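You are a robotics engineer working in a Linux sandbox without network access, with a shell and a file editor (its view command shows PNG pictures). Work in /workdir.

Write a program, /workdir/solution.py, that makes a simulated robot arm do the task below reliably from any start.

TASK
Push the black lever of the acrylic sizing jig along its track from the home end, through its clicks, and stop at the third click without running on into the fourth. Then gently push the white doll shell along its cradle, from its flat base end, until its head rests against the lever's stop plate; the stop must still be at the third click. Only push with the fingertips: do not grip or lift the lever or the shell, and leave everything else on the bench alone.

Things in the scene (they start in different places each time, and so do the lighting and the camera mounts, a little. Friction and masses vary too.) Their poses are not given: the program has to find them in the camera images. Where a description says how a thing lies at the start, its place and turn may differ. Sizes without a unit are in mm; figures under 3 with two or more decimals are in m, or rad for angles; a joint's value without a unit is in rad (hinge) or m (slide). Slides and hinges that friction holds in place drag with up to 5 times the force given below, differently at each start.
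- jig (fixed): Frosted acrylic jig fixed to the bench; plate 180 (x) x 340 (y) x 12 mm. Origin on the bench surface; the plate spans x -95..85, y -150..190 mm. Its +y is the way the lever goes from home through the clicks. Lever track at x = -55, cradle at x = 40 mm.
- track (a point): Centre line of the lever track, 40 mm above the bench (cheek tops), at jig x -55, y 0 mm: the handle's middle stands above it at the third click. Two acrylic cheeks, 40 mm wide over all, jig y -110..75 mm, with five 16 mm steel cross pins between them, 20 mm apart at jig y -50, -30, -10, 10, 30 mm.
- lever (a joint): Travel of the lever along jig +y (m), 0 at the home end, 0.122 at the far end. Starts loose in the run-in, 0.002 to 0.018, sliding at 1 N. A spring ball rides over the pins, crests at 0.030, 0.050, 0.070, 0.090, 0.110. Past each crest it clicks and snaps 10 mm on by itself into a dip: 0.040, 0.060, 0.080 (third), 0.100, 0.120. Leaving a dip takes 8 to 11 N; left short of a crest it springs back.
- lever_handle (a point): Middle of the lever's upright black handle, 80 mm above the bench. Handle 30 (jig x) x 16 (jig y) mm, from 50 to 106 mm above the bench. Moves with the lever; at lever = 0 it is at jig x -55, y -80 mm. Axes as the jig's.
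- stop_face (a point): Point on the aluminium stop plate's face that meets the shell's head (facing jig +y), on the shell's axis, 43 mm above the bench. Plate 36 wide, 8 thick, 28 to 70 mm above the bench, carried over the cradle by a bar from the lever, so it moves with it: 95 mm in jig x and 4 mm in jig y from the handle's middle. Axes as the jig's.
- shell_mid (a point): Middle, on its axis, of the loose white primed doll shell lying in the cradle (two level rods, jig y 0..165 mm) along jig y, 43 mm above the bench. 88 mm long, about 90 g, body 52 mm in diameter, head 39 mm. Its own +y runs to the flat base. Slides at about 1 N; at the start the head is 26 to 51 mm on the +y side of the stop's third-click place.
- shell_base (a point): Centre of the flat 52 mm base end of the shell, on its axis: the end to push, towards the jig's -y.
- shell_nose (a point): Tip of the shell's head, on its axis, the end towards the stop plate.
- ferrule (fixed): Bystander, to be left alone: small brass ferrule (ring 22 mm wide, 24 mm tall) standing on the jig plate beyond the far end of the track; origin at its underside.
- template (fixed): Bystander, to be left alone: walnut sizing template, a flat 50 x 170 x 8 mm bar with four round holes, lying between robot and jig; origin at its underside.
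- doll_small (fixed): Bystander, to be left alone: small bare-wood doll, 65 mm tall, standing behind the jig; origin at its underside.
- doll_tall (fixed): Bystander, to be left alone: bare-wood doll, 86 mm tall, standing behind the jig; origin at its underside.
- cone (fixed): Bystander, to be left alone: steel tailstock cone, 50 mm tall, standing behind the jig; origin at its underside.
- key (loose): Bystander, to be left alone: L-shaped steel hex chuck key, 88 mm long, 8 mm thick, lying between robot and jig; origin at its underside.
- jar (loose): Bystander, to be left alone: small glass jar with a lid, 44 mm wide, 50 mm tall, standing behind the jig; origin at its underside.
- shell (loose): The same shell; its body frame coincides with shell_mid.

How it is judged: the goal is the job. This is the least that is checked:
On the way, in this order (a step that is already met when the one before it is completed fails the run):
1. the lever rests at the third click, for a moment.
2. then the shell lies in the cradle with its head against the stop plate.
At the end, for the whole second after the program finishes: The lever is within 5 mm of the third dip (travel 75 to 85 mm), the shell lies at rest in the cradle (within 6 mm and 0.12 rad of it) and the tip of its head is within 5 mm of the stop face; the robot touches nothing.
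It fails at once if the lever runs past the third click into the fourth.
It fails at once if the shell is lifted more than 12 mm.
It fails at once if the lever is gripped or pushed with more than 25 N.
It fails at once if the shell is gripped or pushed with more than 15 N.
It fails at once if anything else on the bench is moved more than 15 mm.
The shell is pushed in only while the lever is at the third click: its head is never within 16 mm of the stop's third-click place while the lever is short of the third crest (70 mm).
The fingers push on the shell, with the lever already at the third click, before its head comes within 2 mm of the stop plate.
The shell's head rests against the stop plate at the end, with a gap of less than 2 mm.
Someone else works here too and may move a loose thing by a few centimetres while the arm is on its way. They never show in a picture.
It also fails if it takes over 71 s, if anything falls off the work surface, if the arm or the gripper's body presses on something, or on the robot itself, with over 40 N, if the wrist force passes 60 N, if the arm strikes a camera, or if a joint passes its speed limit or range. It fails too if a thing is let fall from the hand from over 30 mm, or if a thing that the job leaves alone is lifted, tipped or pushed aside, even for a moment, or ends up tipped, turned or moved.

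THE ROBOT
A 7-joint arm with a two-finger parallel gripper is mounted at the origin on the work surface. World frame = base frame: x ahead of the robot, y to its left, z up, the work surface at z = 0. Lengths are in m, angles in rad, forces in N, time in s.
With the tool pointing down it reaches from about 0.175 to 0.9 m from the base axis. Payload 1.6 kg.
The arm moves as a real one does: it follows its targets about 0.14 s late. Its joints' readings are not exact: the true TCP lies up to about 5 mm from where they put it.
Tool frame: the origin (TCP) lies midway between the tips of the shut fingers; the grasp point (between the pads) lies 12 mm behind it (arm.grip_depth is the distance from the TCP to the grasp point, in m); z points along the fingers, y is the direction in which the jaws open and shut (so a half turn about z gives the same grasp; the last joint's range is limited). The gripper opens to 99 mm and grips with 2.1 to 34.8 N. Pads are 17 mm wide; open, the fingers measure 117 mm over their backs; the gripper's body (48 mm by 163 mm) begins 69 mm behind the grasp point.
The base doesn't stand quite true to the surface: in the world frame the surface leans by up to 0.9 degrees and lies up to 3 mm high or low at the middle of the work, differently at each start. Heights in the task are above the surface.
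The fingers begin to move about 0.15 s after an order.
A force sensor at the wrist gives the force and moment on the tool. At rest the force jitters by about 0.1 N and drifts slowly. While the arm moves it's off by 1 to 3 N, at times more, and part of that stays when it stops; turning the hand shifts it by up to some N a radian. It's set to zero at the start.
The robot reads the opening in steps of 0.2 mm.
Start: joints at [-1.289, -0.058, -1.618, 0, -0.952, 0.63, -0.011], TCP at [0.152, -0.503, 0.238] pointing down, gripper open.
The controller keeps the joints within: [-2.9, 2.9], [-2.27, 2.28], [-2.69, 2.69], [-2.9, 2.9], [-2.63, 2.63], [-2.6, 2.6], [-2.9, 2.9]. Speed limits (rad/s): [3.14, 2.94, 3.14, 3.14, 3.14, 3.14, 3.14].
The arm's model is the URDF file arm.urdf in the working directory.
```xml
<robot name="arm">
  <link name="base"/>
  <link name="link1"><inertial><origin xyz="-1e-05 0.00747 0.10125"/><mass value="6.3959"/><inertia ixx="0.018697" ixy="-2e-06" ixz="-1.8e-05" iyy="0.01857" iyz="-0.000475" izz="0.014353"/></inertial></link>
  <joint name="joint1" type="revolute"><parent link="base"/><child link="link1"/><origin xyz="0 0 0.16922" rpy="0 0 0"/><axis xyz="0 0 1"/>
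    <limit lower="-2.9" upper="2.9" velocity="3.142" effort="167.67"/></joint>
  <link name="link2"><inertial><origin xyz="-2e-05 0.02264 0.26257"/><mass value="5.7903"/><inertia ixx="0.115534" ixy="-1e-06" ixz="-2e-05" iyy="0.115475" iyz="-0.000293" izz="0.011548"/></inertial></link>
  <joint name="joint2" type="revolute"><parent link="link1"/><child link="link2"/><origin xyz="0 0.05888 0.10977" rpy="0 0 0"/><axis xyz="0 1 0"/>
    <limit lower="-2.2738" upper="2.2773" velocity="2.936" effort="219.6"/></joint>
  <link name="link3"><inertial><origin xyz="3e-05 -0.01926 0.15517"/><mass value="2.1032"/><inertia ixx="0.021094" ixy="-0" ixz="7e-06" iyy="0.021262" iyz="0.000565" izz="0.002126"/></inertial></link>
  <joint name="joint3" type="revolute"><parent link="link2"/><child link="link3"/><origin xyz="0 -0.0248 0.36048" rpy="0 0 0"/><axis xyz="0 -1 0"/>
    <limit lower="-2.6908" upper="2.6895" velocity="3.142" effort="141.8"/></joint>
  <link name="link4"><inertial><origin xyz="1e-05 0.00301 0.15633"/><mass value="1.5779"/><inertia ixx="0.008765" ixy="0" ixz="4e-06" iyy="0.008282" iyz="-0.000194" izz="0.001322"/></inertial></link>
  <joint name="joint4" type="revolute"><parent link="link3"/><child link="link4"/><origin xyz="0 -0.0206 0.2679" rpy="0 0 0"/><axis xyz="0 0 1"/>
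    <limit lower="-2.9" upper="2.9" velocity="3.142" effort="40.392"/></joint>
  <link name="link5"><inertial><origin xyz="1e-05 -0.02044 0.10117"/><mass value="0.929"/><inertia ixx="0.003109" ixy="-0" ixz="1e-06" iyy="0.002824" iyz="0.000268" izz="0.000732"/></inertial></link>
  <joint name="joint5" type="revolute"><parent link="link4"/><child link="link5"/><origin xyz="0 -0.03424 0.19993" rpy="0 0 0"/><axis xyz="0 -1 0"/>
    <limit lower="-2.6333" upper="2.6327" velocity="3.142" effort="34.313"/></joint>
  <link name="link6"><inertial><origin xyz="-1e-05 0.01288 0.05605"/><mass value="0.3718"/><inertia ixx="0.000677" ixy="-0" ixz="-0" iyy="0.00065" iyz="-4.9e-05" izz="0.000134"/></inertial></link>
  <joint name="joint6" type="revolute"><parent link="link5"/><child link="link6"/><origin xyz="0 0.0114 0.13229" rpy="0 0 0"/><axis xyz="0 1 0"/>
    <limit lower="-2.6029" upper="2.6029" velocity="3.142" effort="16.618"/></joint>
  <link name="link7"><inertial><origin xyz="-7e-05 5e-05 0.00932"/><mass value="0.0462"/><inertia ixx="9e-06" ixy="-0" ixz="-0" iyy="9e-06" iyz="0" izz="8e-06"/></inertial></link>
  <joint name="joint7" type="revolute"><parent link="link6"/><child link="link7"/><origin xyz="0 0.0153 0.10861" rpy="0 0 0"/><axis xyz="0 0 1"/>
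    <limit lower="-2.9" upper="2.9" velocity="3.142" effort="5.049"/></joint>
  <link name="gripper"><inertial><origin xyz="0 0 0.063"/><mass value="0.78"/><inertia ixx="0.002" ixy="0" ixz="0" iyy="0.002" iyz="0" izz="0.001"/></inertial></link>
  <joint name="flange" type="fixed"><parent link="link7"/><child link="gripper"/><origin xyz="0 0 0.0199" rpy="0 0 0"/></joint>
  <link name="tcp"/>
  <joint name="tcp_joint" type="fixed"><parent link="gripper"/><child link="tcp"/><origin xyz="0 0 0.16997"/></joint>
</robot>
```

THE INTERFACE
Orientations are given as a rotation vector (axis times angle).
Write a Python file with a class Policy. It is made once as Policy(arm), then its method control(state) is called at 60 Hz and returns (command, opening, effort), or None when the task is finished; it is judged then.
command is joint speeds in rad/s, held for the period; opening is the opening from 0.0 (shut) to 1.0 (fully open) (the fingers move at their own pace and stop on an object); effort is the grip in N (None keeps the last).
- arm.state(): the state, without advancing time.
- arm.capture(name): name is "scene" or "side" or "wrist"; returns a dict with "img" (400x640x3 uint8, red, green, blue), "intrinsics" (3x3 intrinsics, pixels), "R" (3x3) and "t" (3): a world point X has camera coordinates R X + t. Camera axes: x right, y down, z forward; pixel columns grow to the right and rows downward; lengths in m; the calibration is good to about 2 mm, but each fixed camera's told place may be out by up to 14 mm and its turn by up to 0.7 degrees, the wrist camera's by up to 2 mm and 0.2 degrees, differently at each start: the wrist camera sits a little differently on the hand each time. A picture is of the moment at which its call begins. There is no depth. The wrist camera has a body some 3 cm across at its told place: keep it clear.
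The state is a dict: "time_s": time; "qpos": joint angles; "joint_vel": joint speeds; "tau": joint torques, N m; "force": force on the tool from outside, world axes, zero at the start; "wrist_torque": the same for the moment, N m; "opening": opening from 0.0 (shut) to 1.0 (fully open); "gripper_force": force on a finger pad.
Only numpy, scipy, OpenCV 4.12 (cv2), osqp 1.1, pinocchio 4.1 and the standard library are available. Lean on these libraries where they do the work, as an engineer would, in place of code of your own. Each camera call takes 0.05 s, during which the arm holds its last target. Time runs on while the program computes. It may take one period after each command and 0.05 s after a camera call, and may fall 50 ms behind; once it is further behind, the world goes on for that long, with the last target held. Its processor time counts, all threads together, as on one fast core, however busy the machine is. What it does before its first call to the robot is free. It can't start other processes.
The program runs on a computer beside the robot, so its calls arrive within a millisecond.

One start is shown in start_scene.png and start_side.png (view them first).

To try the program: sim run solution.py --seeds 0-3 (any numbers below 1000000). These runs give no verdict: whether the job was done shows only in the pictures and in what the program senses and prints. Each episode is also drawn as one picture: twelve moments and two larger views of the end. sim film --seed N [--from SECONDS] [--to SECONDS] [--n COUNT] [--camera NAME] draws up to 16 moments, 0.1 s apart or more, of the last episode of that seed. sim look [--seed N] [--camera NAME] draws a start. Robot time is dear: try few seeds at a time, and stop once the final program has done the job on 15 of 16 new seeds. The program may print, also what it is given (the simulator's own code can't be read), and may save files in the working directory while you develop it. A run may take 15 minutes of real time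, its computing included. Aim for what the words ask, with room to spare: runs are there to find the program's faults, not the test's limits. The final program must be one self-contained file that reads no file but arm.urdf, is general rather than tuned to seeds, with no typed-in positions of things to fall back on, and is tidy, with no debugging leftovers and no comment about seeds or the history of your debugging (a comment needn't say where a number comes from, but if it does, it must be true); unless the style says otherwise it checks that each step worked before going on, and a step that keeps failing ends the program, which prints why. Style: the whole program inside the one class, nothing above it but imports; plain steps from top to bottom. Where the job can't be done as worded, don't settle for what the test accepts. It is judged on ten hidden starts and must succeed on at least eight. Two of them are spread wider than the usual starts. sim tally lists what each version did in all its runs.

View /workdir/start_scene.png

View /workdir/start_side.png

```bash
cd /workdir; ls -la; sim --help; sim run --help; sim look --help; sim film --help; nproc; python3 -c "import matplotlib" ; cat arm.urdf | head -5
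```

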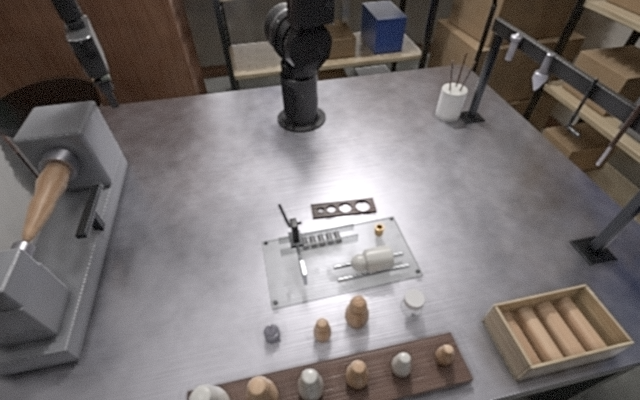

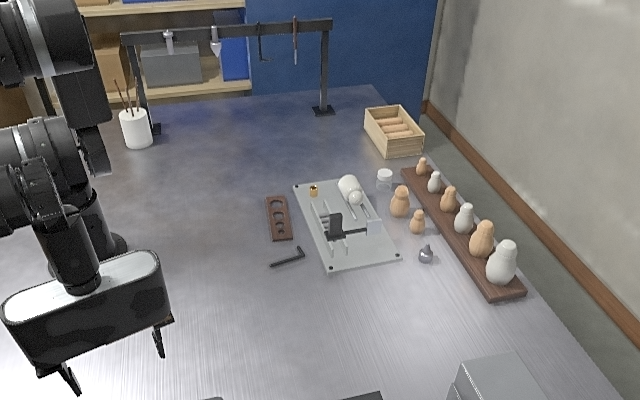

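```text
total 744
drwxr-xr-x  3 agent agent   4096 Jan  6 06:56 .
drwxr-xr-x 23 root  root    4096 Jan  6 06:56 ..
-rw-r--r--  1 agent agent   3472 Jan  1  1970 arm.urdf
drwxr-xr-x  2 agent agent   4096 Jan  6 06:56 pics
-rw-r--r--  1 agent agent 379309 Jan  1  1970 start_scene.png
-rw-r--r--  1 agent agent 361623 Jan  1  1970 start_side.png
usage: sim [-h] {run,look,film,tally} ...

positional arguments:
  {run,look,film,tally}

options:
  -h, --help            show this help message and exit
usage: sim run [-h] [--seeds SEEDS] [--film] program

positional arguments:
  program

options:
  -h, --help     show this help message and exit
  --seeds SEEDS
  --film
usage: sim look [-h] [--seed SEED] [--camera CAMERA]

options:
  -h, --help       show this help message and exit
  --seed SEED
  --camera CAMERA
usage: sim film [-h] [--seed SEED] [--from START] [--to STOP] [--n N]
                [--camera CAMERA]

options:
  -h, --help       show this help message and exit
  --seed SEED
  --from START
  --to STOP
  --n N
  --camera CAMERA
4
<robot name="arm">
  <link name="base"/>
  <link name="link1"><inertial><origin xyz="-1e-05 0.00747 0.10125"/><mass value="6.3959"/><inertia ixx="0.018697" ixy="-2e-06" ixz="-1.8e-05" iyy="0.01857" iyz="-0.000475" izz="0.014353"/></inertial></link>
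  <joint name="joint1" type="revolute"><parent link="base"/><child link="link1"/><origin xyz="0 0 0.16922" rpy="0 0 0"/><axis xyz="0 0 1"/>
    <limit lower="-2.9" upper="2.9" velocity="3.142" effort="167.67"/></joint>
Traceback (most recent call last):
  File "<string>", line 1, in <module>
    import matplotlib
ModuleNotFoundError: No module named 'matplotlib'
```

```bash
cd /workdir; for s in 1 2 3; do sim look --seed $s; done; sim look --seed 1 --camera wrist; ls pics; sim tally; python3 -c "import cv2,pinocchio,scipy,osqp;print(cv2.__version__,scipy.__version__)"
```

```text
picture: /workdir/pics/look_1.png
picture: /workdir/pics/look_2.png
picture: /workdir/pics/look_3.png
picture: /workdir/pics/look_4.png
look_1.png
look_2.png
look_3.png
look_4.png
no runs yet
4.12.0 1.16.1
```

View /workdir/pics/look_1.png

View /workdir/pics/look_2.png

View /workdir/pics/look_3.png

View /workdir/pics/look_4.png

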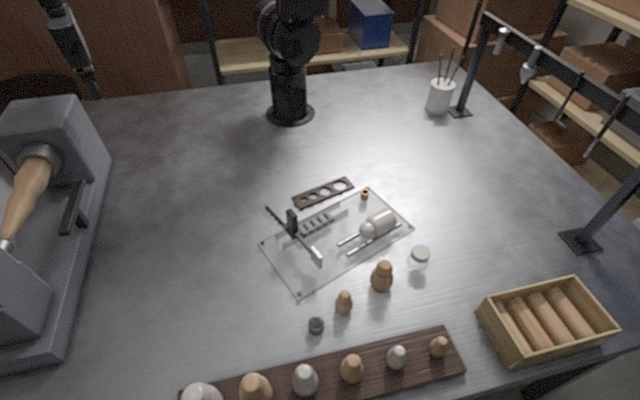

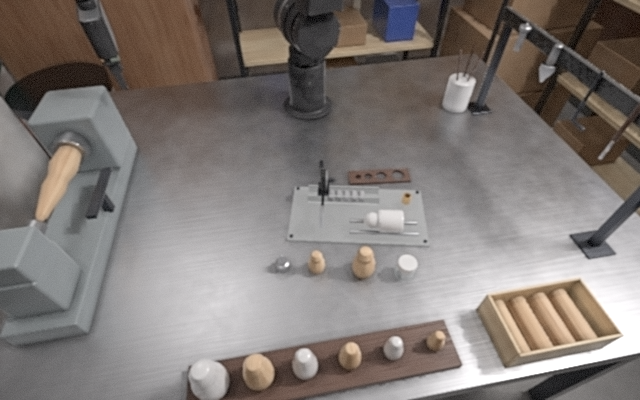

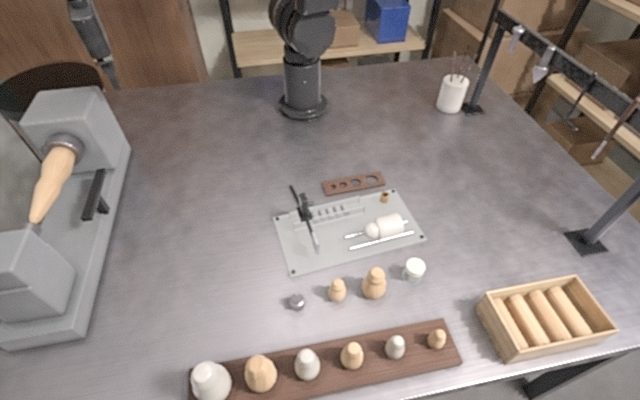

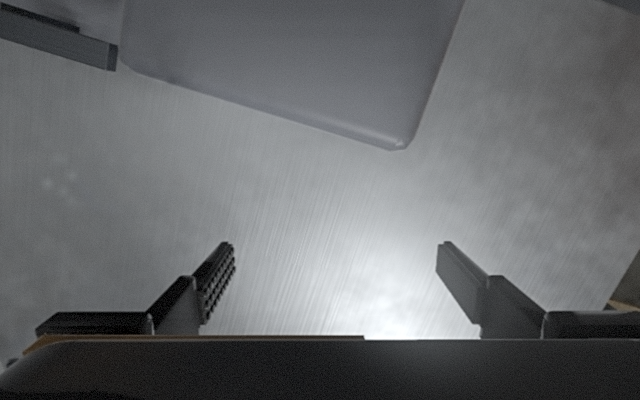

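```bash
cd /workdir; mkdir -p data; cat > probe0.py <<'E'
import numpy as np, pinocchio as pin, pickle
np.set_printoptions(precision=4,suppress=True)
class Policy:
    def __init__(s,arm):
        s.arm=arm
        s.m=pin.buildModelFromUrdf('arm.urdf'); s.d=s.m.createData()
    def control(s,st):
        print(st)
        pin.framesForwardKinematics(s.m,s.d,np.array(st['qpos'])); T=s.d.oMf[s.m.getFrameId('tcp')]
        print(T)
        out={}
        for n in ['scene','side','wrist']:
            c=s.arm.capture(n); out[n]=c
            R=np.array(c['R']);t=np.array(c['t'])
            print(n,c.keys(),c['intrinsics'],R,-R.T@t,sep='\n')
        print('in tool',T.rotation.T@R.T,T.rotation.T@(-R.T@t-T.translation))
        print([a for a in dir(s.arm) if a[0]!='_'])
        pickle.dump(out,open('data/p0.pkl','wb'))
        return None
E
sim run probe0.py --seeds 1
```

```text
seed 1: ran (1.45 s)
  peaks (forces smoothed over 0.04 s; joint_speed as a share of its limit): {'wrist_N': 0.02, 'joint_speed': 0.0}
  printed:
    {'time_s': 0.0, 'qpos': array([-1.2893, -0.0576, -1.6185,  0.0001, -0.9519,  0.6298, -0.0113]), 'joint_vel': array([-0.0011, -0.    ,  0.0016,  0.0013,  0.0017,  0.0016,  0.001 ]), 'tau': array([  0.2191, -20.4694,  21.073 ,  -0.5017,   1.474 ,   0.0091,
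             0.0035]), 'force': array([0., 0., 0.]), 'wrist_torque': array([ 0.0035, -0.008 ,  0.0024]), 'gripper_force': 0.0, 'opening': 1.0001412429378531}
      R =
        -0.28863     0.957441 -0.000244162
         0.95744      0.28863   0.00103365
      0.00106013  6.45715e-05    -0.999999
      p =   0.15144 -0.502245  0.238031
    
    scene
    dict_keys(['img', 'intrinsics', 'R', 't'])
    [[348.781    0.     318.8599]
     [  0.     348.781  207.4404]
     [  0.       0.       1.    ]]
    [[ 0.2374  0.9714  0.0053]
     [ 0.7109 -0.17   -0.6824]
     [-0.662   0.1658 -0.731 ]]
    [ 1.061  -0.1637  0.6601]
    side
    dict_keys(['img', 'intrinsics', 'R', 't'])
    [[491.2485   0.     318.5345]
     [  0.     491.2485 209.1965]
     [  0.       0.       1.    ]]
    [[ 0.9588 -0.2817 -0.0361]
     [-0.2019 -0.5868 -0.7842]
     [ 0.1997  0.7592 -0.6195]]
    [ 0.2996 -0.9085  0.7784]
    wrist
    dict_keys(['img', 'intrinsics', 'R', 't'])
    [[328.3664   0.     321.6966]
     [  0.     328.3664 197.502 ]
     [  0.       0.       1.    ]]
    [[-0.9576 -0.2881  0.0007]
     [-0.2779  0.9242  0.262 ]
     [-0.0761  0.2506 -0.9651]]
    [ 0.1792 -0.5665  0.3876]
    in tool [[ 0.0005  0.9654  0.2609]
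     [-1.      0.0007 -0.0006]
     [-0.0008 -0.2609  0.9654]] [-0.0693  0.008  -0.1497]
    ['MotionError', 'capture', 'grip_depth', 'state']
1 run
```

```bash
cd /workdir; cat > probe1.py <<'E'
import numpy as np, pinocchio as pin, pickle, time, glob
from scipy.spatial.transform import Rotation as Rot
np.set_printoptions(precision=4,suppress=True,linewidth=150)
DT=1/60
class Policy:
    def __init__(s,arm):
        s.arm=arm
        s.m=pin.buildModelFromUrdf('arm.urdf'); s.d=s.m.createData(); s.f=s.m.getFrameId('tcp')
        s.g=s.run(); s.shots=[]; s.log=[]
    def fk(s,q):
        pin.framesForwardKinematics(s.m,s.d,q); return s.d.oMf[s.f].copy()
    def ik(s,p,R,q):
        q=q.copy(); q0=np.array([0,-0.3,-1.6,0,-1.2,0,0.])
        for i in range(200):
            T=s.fk(q); e=np.r_[p-T.translation,pin.log3(R@T.rotation.T)]
            J=pin.computeFrameJacobian(s.m,s.d,q,s.f,pin.LOCAL_WORLD_ALIGNED)
            Jp=np.linalg.pinv(J); n=np.zeros(7); n[3]=-q[3]
            dq=Jp@e+(np.eye(7)-Jp@J)@n*0.5
            q+=dq*min(1,0.2/abs(dq).max())
        print('ik',p,q,np.linalg.norm(e))
        return q
    def movej(s,q1,T):
        q0=s.q.copy(); n=int(T/DT)
        for i in range(1,n+1):
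            u=i/n; q=q0+(q1-q0)*(10*u**3-15*u**4+6*u**5); v=(q-s.q)/DT; s.q=q; yield v
        for i in range(30): yield np.zeros(7)
        print(s.st['time_s'],'err',s.st['qpos']-s.q,s.st['force'])
    def snap(s,names):
        for n in names:
            c=s.arm.capture(n); c['name']=n; c['q']=s.st['qpos']; s.shots.append(c)
    def run(s):
        s.q=np.array(s.st['qpos']); s.snap(['scene','side'])
        down=np.array([[-1,0,0],[0,1,0],[0,0,-1.]])
        T=s.fk(s.q)
        yield from s.movej(s.ik(T.translation+[0,0.03,0.12],T.rotation,s.q),1.2)
        s.snap(['side','wrist'])
        yield from s.movej(s.ik(np.array([0.58,0.02,0.36]),down,s.q),2.5)
        s.snap(['wrist','scene','side'])
        yield from s.movej(s.ik(np.array([0.56,0.02,0.20]),down,s.q),1.5)
        s.snap(['wrist','scene','side'])
        yield from s.movej(s.ik(np.array([0.56,0.12,0.15]),down,s.q),1.2)
        s.snap(['wrist'])
        yield from s.movej(s.ik(np.array([0.54,-0.06,0.15]),down,s.q),1.2)
        s.snap(['wrist'])
        k=len(glob.glob('data/p1_*'))
        pickle.dump((s.shots,s.log),open(f'data/p1_{k}.pkl','wb')); print('saved',k)
    def control(s,st):
        s.st=st
        v=next(s.g,None)
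        if v is None: return None
        s.log.append((st,s.q.copy()))
        return v,0.0,10.0
E
sim run probe1.py --seeds 1-3
```

```text
seed 1: ran (12.0 s)
  peaks (forces smoothed over 0.04 s; joint_speed as a share of its limit): {'wrist_N': 0.6, 'joint_speed': 0.31}
  printed:
    ik [ 0.1514 -0.4722  0.358 ] [-1.2725 -0.1397 -1.4626  0.0001 -1.0404  0.7793  0.0055] 2.4743600497472974e-16
    1.8 err [-0.0001  0.0005  0.0006 -0.      0.0002 -0.      0.    ] [ 0.0327 -0.0193  0.4716]
    ik [0.58 0.02 0.36] [ 0.0242  0.0722 -1.2664 -0.     -0.9571  0.846   0.0242] 5.57275697956085e-17
    4.9 err [-0.0004 -0.0001  0.0008  0.0001  0.0002 -0.      0.    ] [0.2038 0.8726 0.1556]
    ik [0.56 0.02 0.2 ] [ 0.0251  0.0516 -1.5866 -0.     -0.9009  0.6025  0.0251] 1.145574397919059e-16
    7.05 err [ 0.     -0.0001  0.001  -0.0001  0.0003 -0.     -0.    ] [ 1.0368  1.167  -0.0904]
    ik [0.56 0.12 0.15] [ 0.2007  0.1158 -1.6181 -0.     -0.8553  0.5524  0.2007] 5.721958498152798e-17
    8.9 err [-0.0003 -0.0003  0.0008 -0.0001  0.0002 -0.      0.    ] [0.1545 1.2239 0.3736]
    ik [ 0.54 -0.06  0.15] [-0.1216  0.0421 -1.6926  0.     -0.8798  0.5271 -0.1216] 1.5515838457795457e-17
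    10.65 err [ 0.0006  0.0003  0.0009 -0.0001  0.0003 -0.     -0.    ] [0.699  1.2308 0.0372]
    saved 1
seed 2: ran (12.0 s)
  peaks (forces smoothed over 0.04 s; joint_speed as a share of its limit): {'wrist_N': 0.61, 'joint_speed': 0.31}
  printed:
    ik [ 0.1515 -0.4722  0.358 ] [-1.2725 -0.1397 -1.4626  0.0001 -1.0404  0.7793  0.0055] 2.2906523457370525e-16
    1.8 err [-0.0001  0.0005  0.0006 -0.      0.0003 -0.     -0.    ] [-0.0344 -0.3549 -0.1263]
    ik [0.58 0.02 0.36] [ 0.0242  0.0722 -1.2664  0.     -0.9571  0.846   0.0242] 1.2428419049538542e-16
    4.9 err [-0.0004 -0.0001  0.0007 -0.0001  0.0002 -0.      0.    ] [0.3146 0.3712 0.167 ]
    ik [0.56 0.02 0.2 ] [ 0.0251  0.0516 -1.5866  0.     -0.9009  0.6025  0.0251] 1.146099649848501e-16
    7.05 err [-0.     -0.0001  0.001  -0.0001  0.0003 -0.      0.    ] [-0.1038 -0.0233  0.1359]
    ik [0.56 0.12 0.15] [ 0.2007  0.1158 -1.6181  0.     -0.8553  0.5524  0.2007] 7.34343505744026e-17
    8.9 err [-0.0003 -0.0003  0.0008 -0.0003  0.0002 -0.      0.    ] [ 0.5119 -0.0719 -0.3061]
    ik [ 0.54 -0.06  0.15] [-0.1216  0.0421 -1.6926 -0.     -0.8798  0.5271 -0.1216] 0.0
    10.65 err [ 0.0006  0.0003  0.0009  0.0001  0.0003 -0.     -0.    ] [ 0.1664  0.086  -0.2489]
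    saved 0
seed 3: ran (12.0 s)
  peaks (forces smoothed over 0.04 s; joint_speed as a share of its limit): {'wrist_N': 0.61, 'joint_speed': 0.31}
  printed:
    ik [ 0.1515 -0.4722  0.358 ] [-1.2725 -0.1397 -1.4626  0.0001 -1.0404  0.7793  0.0055] 2.1230298742127792e-16
    1.8 err [-0.0001  0.0005  0.0006 -0.      0.0002 -0.      0.    ] [-0.2701 -0.1519 -0.5884]
    ik [0.58 0.02 0.36] [ 0.0242  0.0722 -1.2664 -0.     -0.9571  0.846   0.0242] 1.246227083727528e-16
    4.9 err [-0.0004 -0.0001  0.0008 -0.      0.0002 -0.     -0.    ] [-1.1029 -0.1838 -0.1516]
    ik [0.56 0.02 0.2 ] [ 0.0251  0.0516 -1.5866 -0.     -0.9009  0.6025  0.0251] 8.342919866351945e-17
    7.05 err [-0.     -0.0001  0.001  -0.      0.0003 -0.     -0.    ] [-0.4699  0.1373  0.0852]
    ik [0.56 0.12 0.15] [ 0.2007  0.1158 -1.6181 -0.     -0.8553  0.5524  0.2007] 0.0
    8.9 err [-0.0003 -0.0003  0.0008 -0.0003  0.0002 -0.      0.    ] [-0.5255 -0.0774 -0.9655]
    ik [ 0.54 -0.06  0.15] [-0.1216  0.0421 -1.6926 -0.     -0.8798  0.5271 -0.1216] 1.5515838457795457e-17
    10.65 err [ 0.0006  0.0003  0.0009  0.0001  0.0003 -0.     -0.    ] [-0.8007 -0.1831 -0.9839]
    saved 2
seed 1 drawn, picture: /workdir/pics/film_4_1.png
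seed 2 drawn, picture: /workdir/pics/film_4_2.png
seed 3 drawn, picture: /workdir/pics/film_4_3.png
3 run
```

```bash
cd /workdir; cat > v.py <<'E'
import pickle,cv2,numpy as np
for k in range(3):
    sh,_=pickle.load(open(f'data/p1_{k}.pkl','rb'))
    w=[c['img'][:,:,::-1] for c in sh if c['name']=='wrist'][1:]
    cv2.imwrite(f'pics/w{k}.png',cv2.resize(np.vstack([np.hstack(w[:2]),np.hstack(w[2:])]),None,fx=1.5,fy=1.5,interpolation=cv2.INTER_CUBIC))
sh,_=pickle.load(open(f'data/p1_0.pkl','rb'))
w=[c['img'][:,:,::-1] for c in sh]
cv2.imwrite('pics/s.png',cv2.resize(np.vstack([np.hstack(w[2:4]),np.hstack(w[8:10])]),None,fx=1.5,fy=1.5,interpolation=cv2.INTER_CUBIC))
E
python3 v.py
```

View /workdir/pics/w0.png

View /workdir/pics/w1.png

View /workdir/pics/s.png

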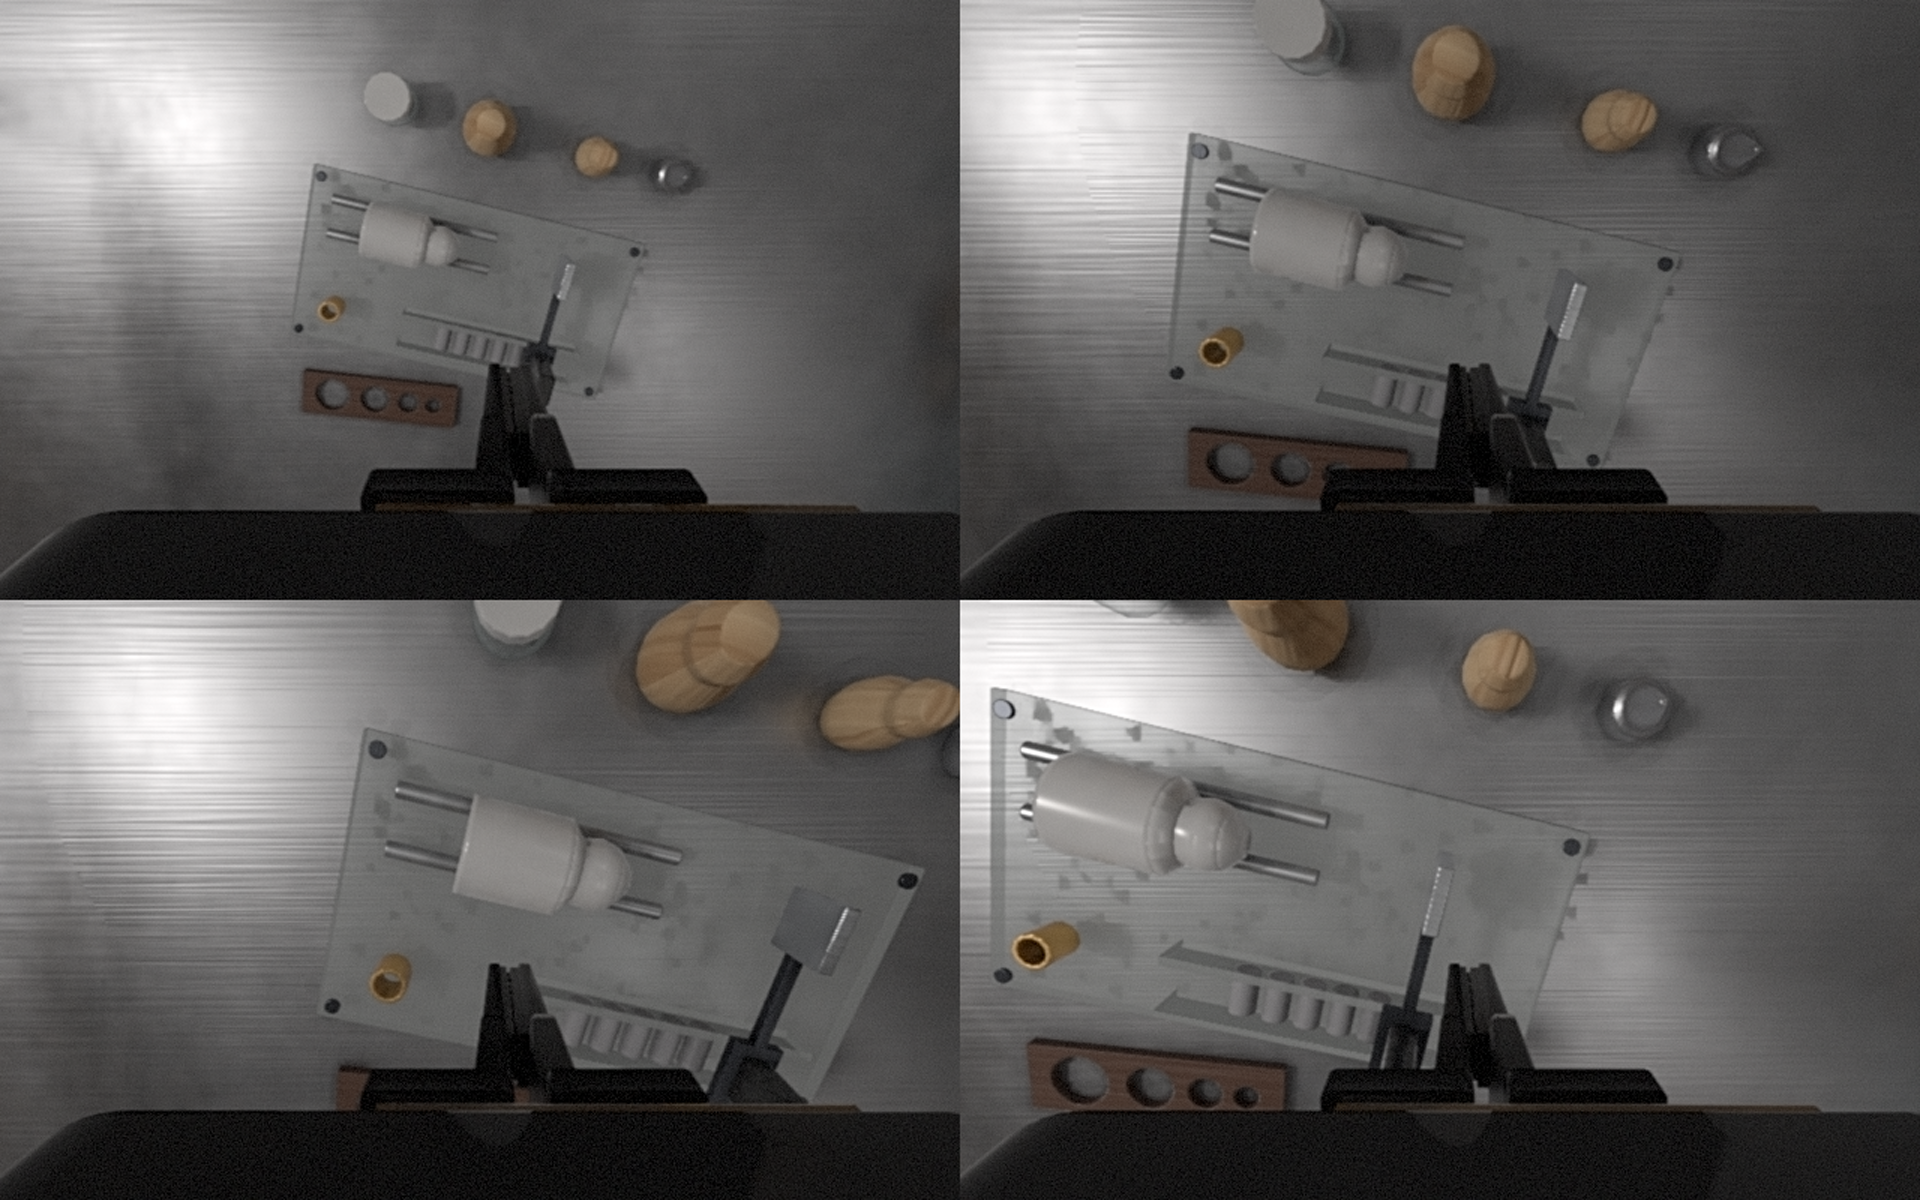

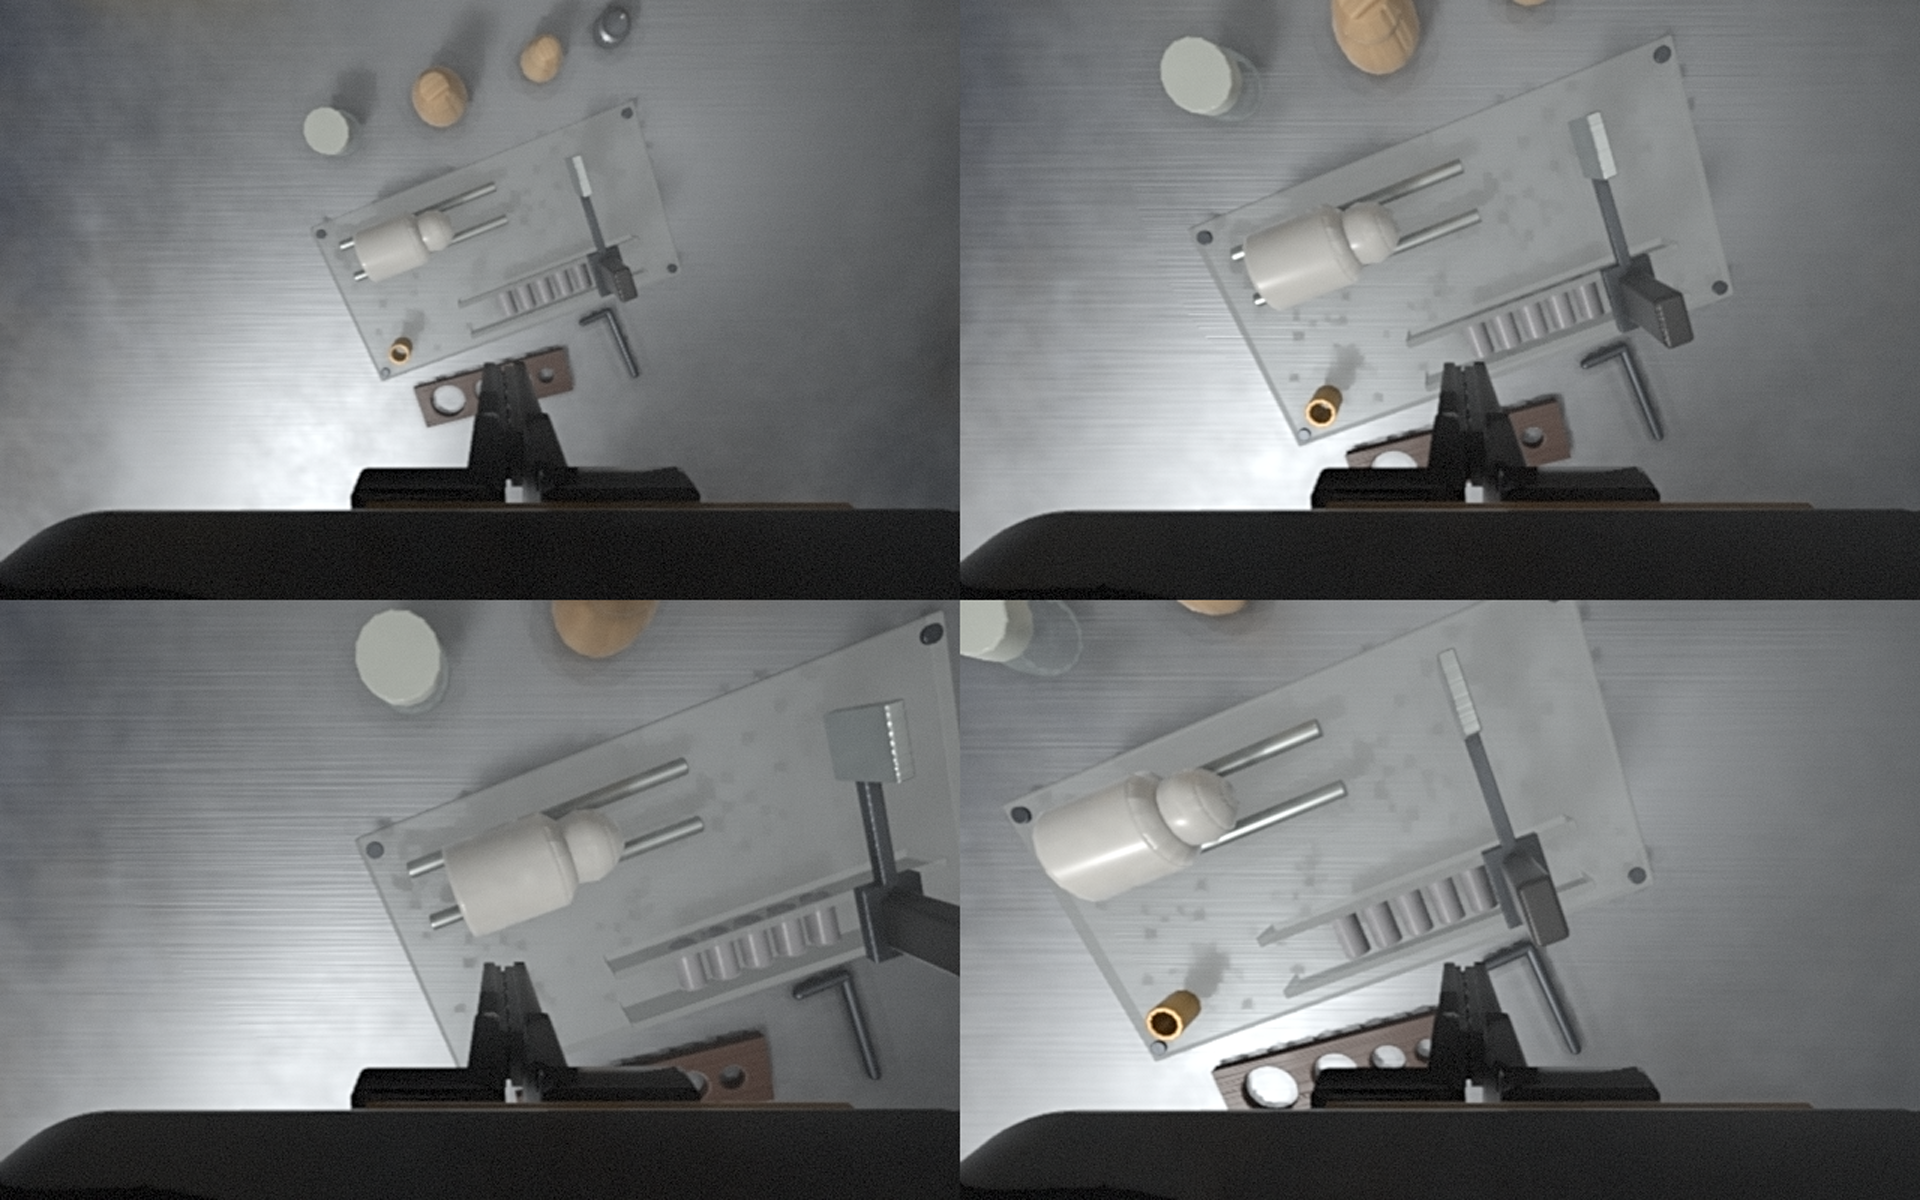

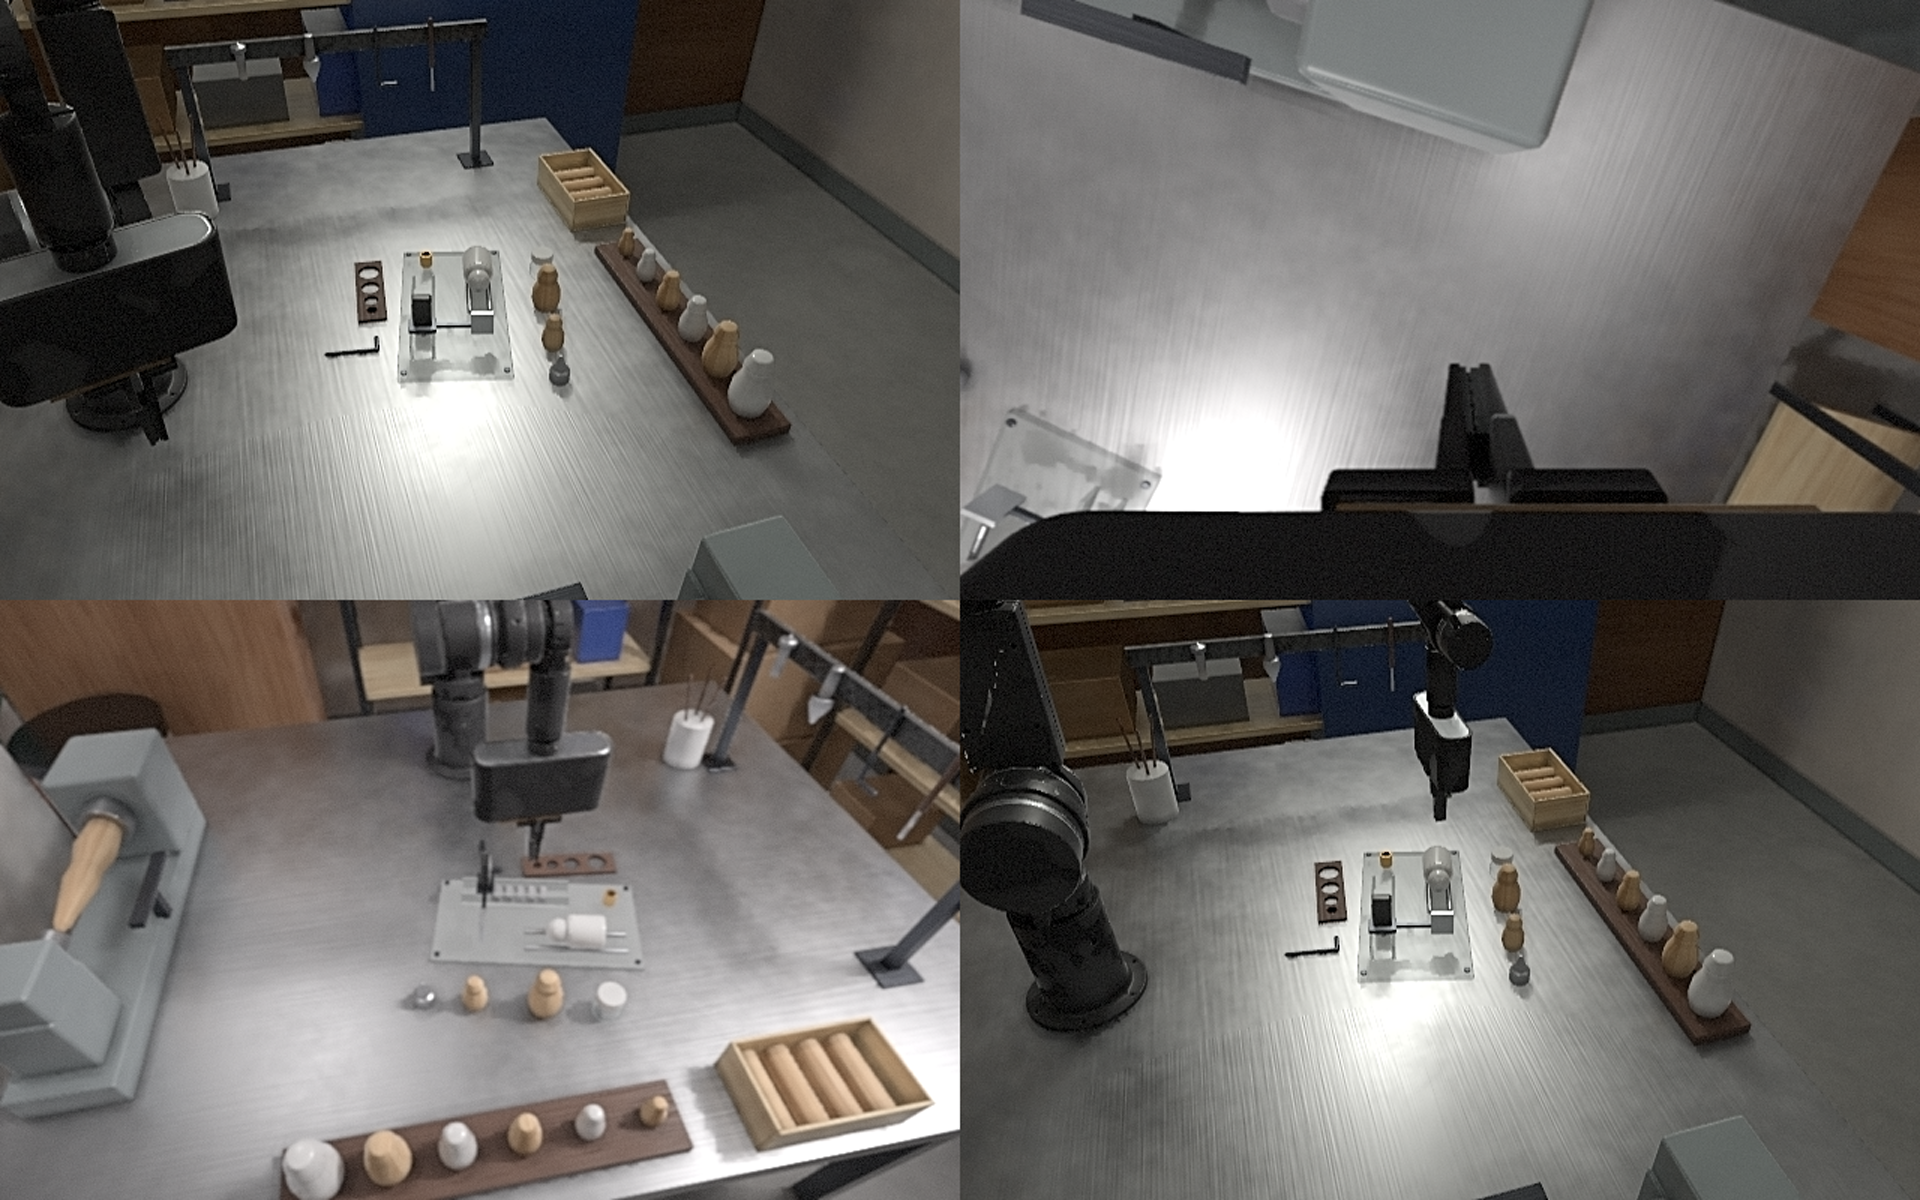

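```bash
cd /workdir; cat > cal.py <<'E'
import pickle,cv2,numpy as np
from scipy.optimize import least_squares
np.set_printoptions(precision=4,suppress=True,linewidth=150)
def proj(c,X):
    Y=(np.asarray(X)@np.array(c['R']).T+c['t'])@np.array(c['intrinsics']).T; return Y[...,:2]/Y[...,2:]
def rect(c,z=0.013,res=0.001):
    xs=np.arange(0.3,0.85,res); ys=np.arange(-0.35,0.4,res)
    X,Y=np.meshgrid(xs,ys,indexing='ij'); uv=proj(c,np.dstack([X,Y,0*X+z])).astype(np.float32)
    return cv2.remap(c['img'],uv[...,0],uv[...,1],cv2.INTER_CUBIC),xs,ys
ims=[]
for k in range(3):
    sh,log=pickle.load(open(f'data/p1_{k}.pkl','rb'))
    w=[c for c in sh if c['name']=='wrist'][1:]
    print(w[0]['intrinsics'].ravel())
    ims.append(np.hstack([rect(c)[0][:,:,::-1] for c in w[:2]]))
    if k==0:
        for st,q in log[::12]: print(round(st['time_s'],2),st['force'])
cv2.imwrite('pics/r.png',np.vstack(ims))
E
python3 cal.py
```

View /workdir/pics/r.png

```text
[328.3664   0.     321.6966   0.     328.3664 197.502    0.       0.       1.    ]
0.0 [0. 0. 0.]
0.3 [-0.0111 -0.1545 -0.3752]
0.5 [-0.0974 -0.6093 -0.5932]
0.7 [1.2303 0.3643 0.1366]
0.9 [ 0.5631 -1.0439  0.4055]
1.1 [ 0.1301 -0.3602  0.5869]
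1.3 [ 0.0624 -0.4653 -0.0074]
1.5 [ 0.5153 -0.4591 -0.5083]
1.7 [ 0.1376 -0.3897 -0.0039]
2.0 [ 0.0537 -0.1427 -0.5934]
2.2 [-0.6599 -0.0036 -0.2304]
2.4 [-1.3367  0.0704  0.3797]
2.6 [-0.1205 -0.4582  0.4543]
2.8 [-1.4822 -0.7187 -2.4588]
3.0 [ 0.361  -1.352   0.7282]
3.2 [-0.8644 -1.3355  0.689 ]
3.4 [ 0.2811 -0.2233  0.643 ]
3.6 [-0.2253 -0.0357  0.6516]
3.8 [0.6133 1.8555 1.8739]
4.0 [ 1.2353  2.1328 -0.1782]
4.2 [-0.5125  1.1153  0.4585]
4.4 [ 0.2475  0.4425 -0.0418]
4.6 [0.3461 0.3994 0.3611]
4.8 [0.4536 0.4189 0.3491]
5.15 [0.3423 0.2199 0.2007]
5.35 [-0.1395  0.4059  0.4858]
5.55 [-0.6875  0.1919  0.5482]
5.75 [ 0.5208 -0.3806  0.1581]
5.95 [-0.4217 -0.0058 -0.7989]
6.15 [-0.169   1.3409 -0.391 ]
6.35 [-0.3372  1.5183 -0.2391]
6.55 [ 0.2514  0.0041 -0.2992]
6.75 [ 0.0519  0.2552 -0.0114]
6.95 [ 0.0538  0.2539 -0.1836]
7.3 [-0.0979  0.2238  0.1528]
7.5 [-0.0222 -0.1317  0.0907]
7.7 [ 0.1624  0.1814 -0.3767]
7.9 [-1.7157 -1.2789  0.1155]
8.1 [ 0.9528 -0.1652  1.7684]
8.3 [-0.2125  1.0062 -0.0819]
8.5 [ 0.5711 -0.1485 -0.2139]
8.7 [ 0.2984 -0.3029 -0.0386]
8.9 [ 0.5119 -0.0719 -0.3061]
9.15 [ 0.5626 -0.3859 -0.3448]
9.35 [0.9549 1.3726 1.0414]
9.55 [ 1.3081  0.6121 -0.9625]
9.75 [ 0.9019 -1.0135 -0.4816]
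9.95 [-0.1396 -0.933  -0.1722]
10.15 [-0.3018 -0.3744 -0.4472]
10.35 [-0.1732  0.1022 -0.285 ]
10.55 [ 0.0497  0.277  -0.3007]
[328.3664   0.     321.6966   0.     328.3664 197.502    0.       0.       1.    ]
[328.3664   0.     321.6966   0.     328.3664 197.502    0.       0.       1.    ]
```

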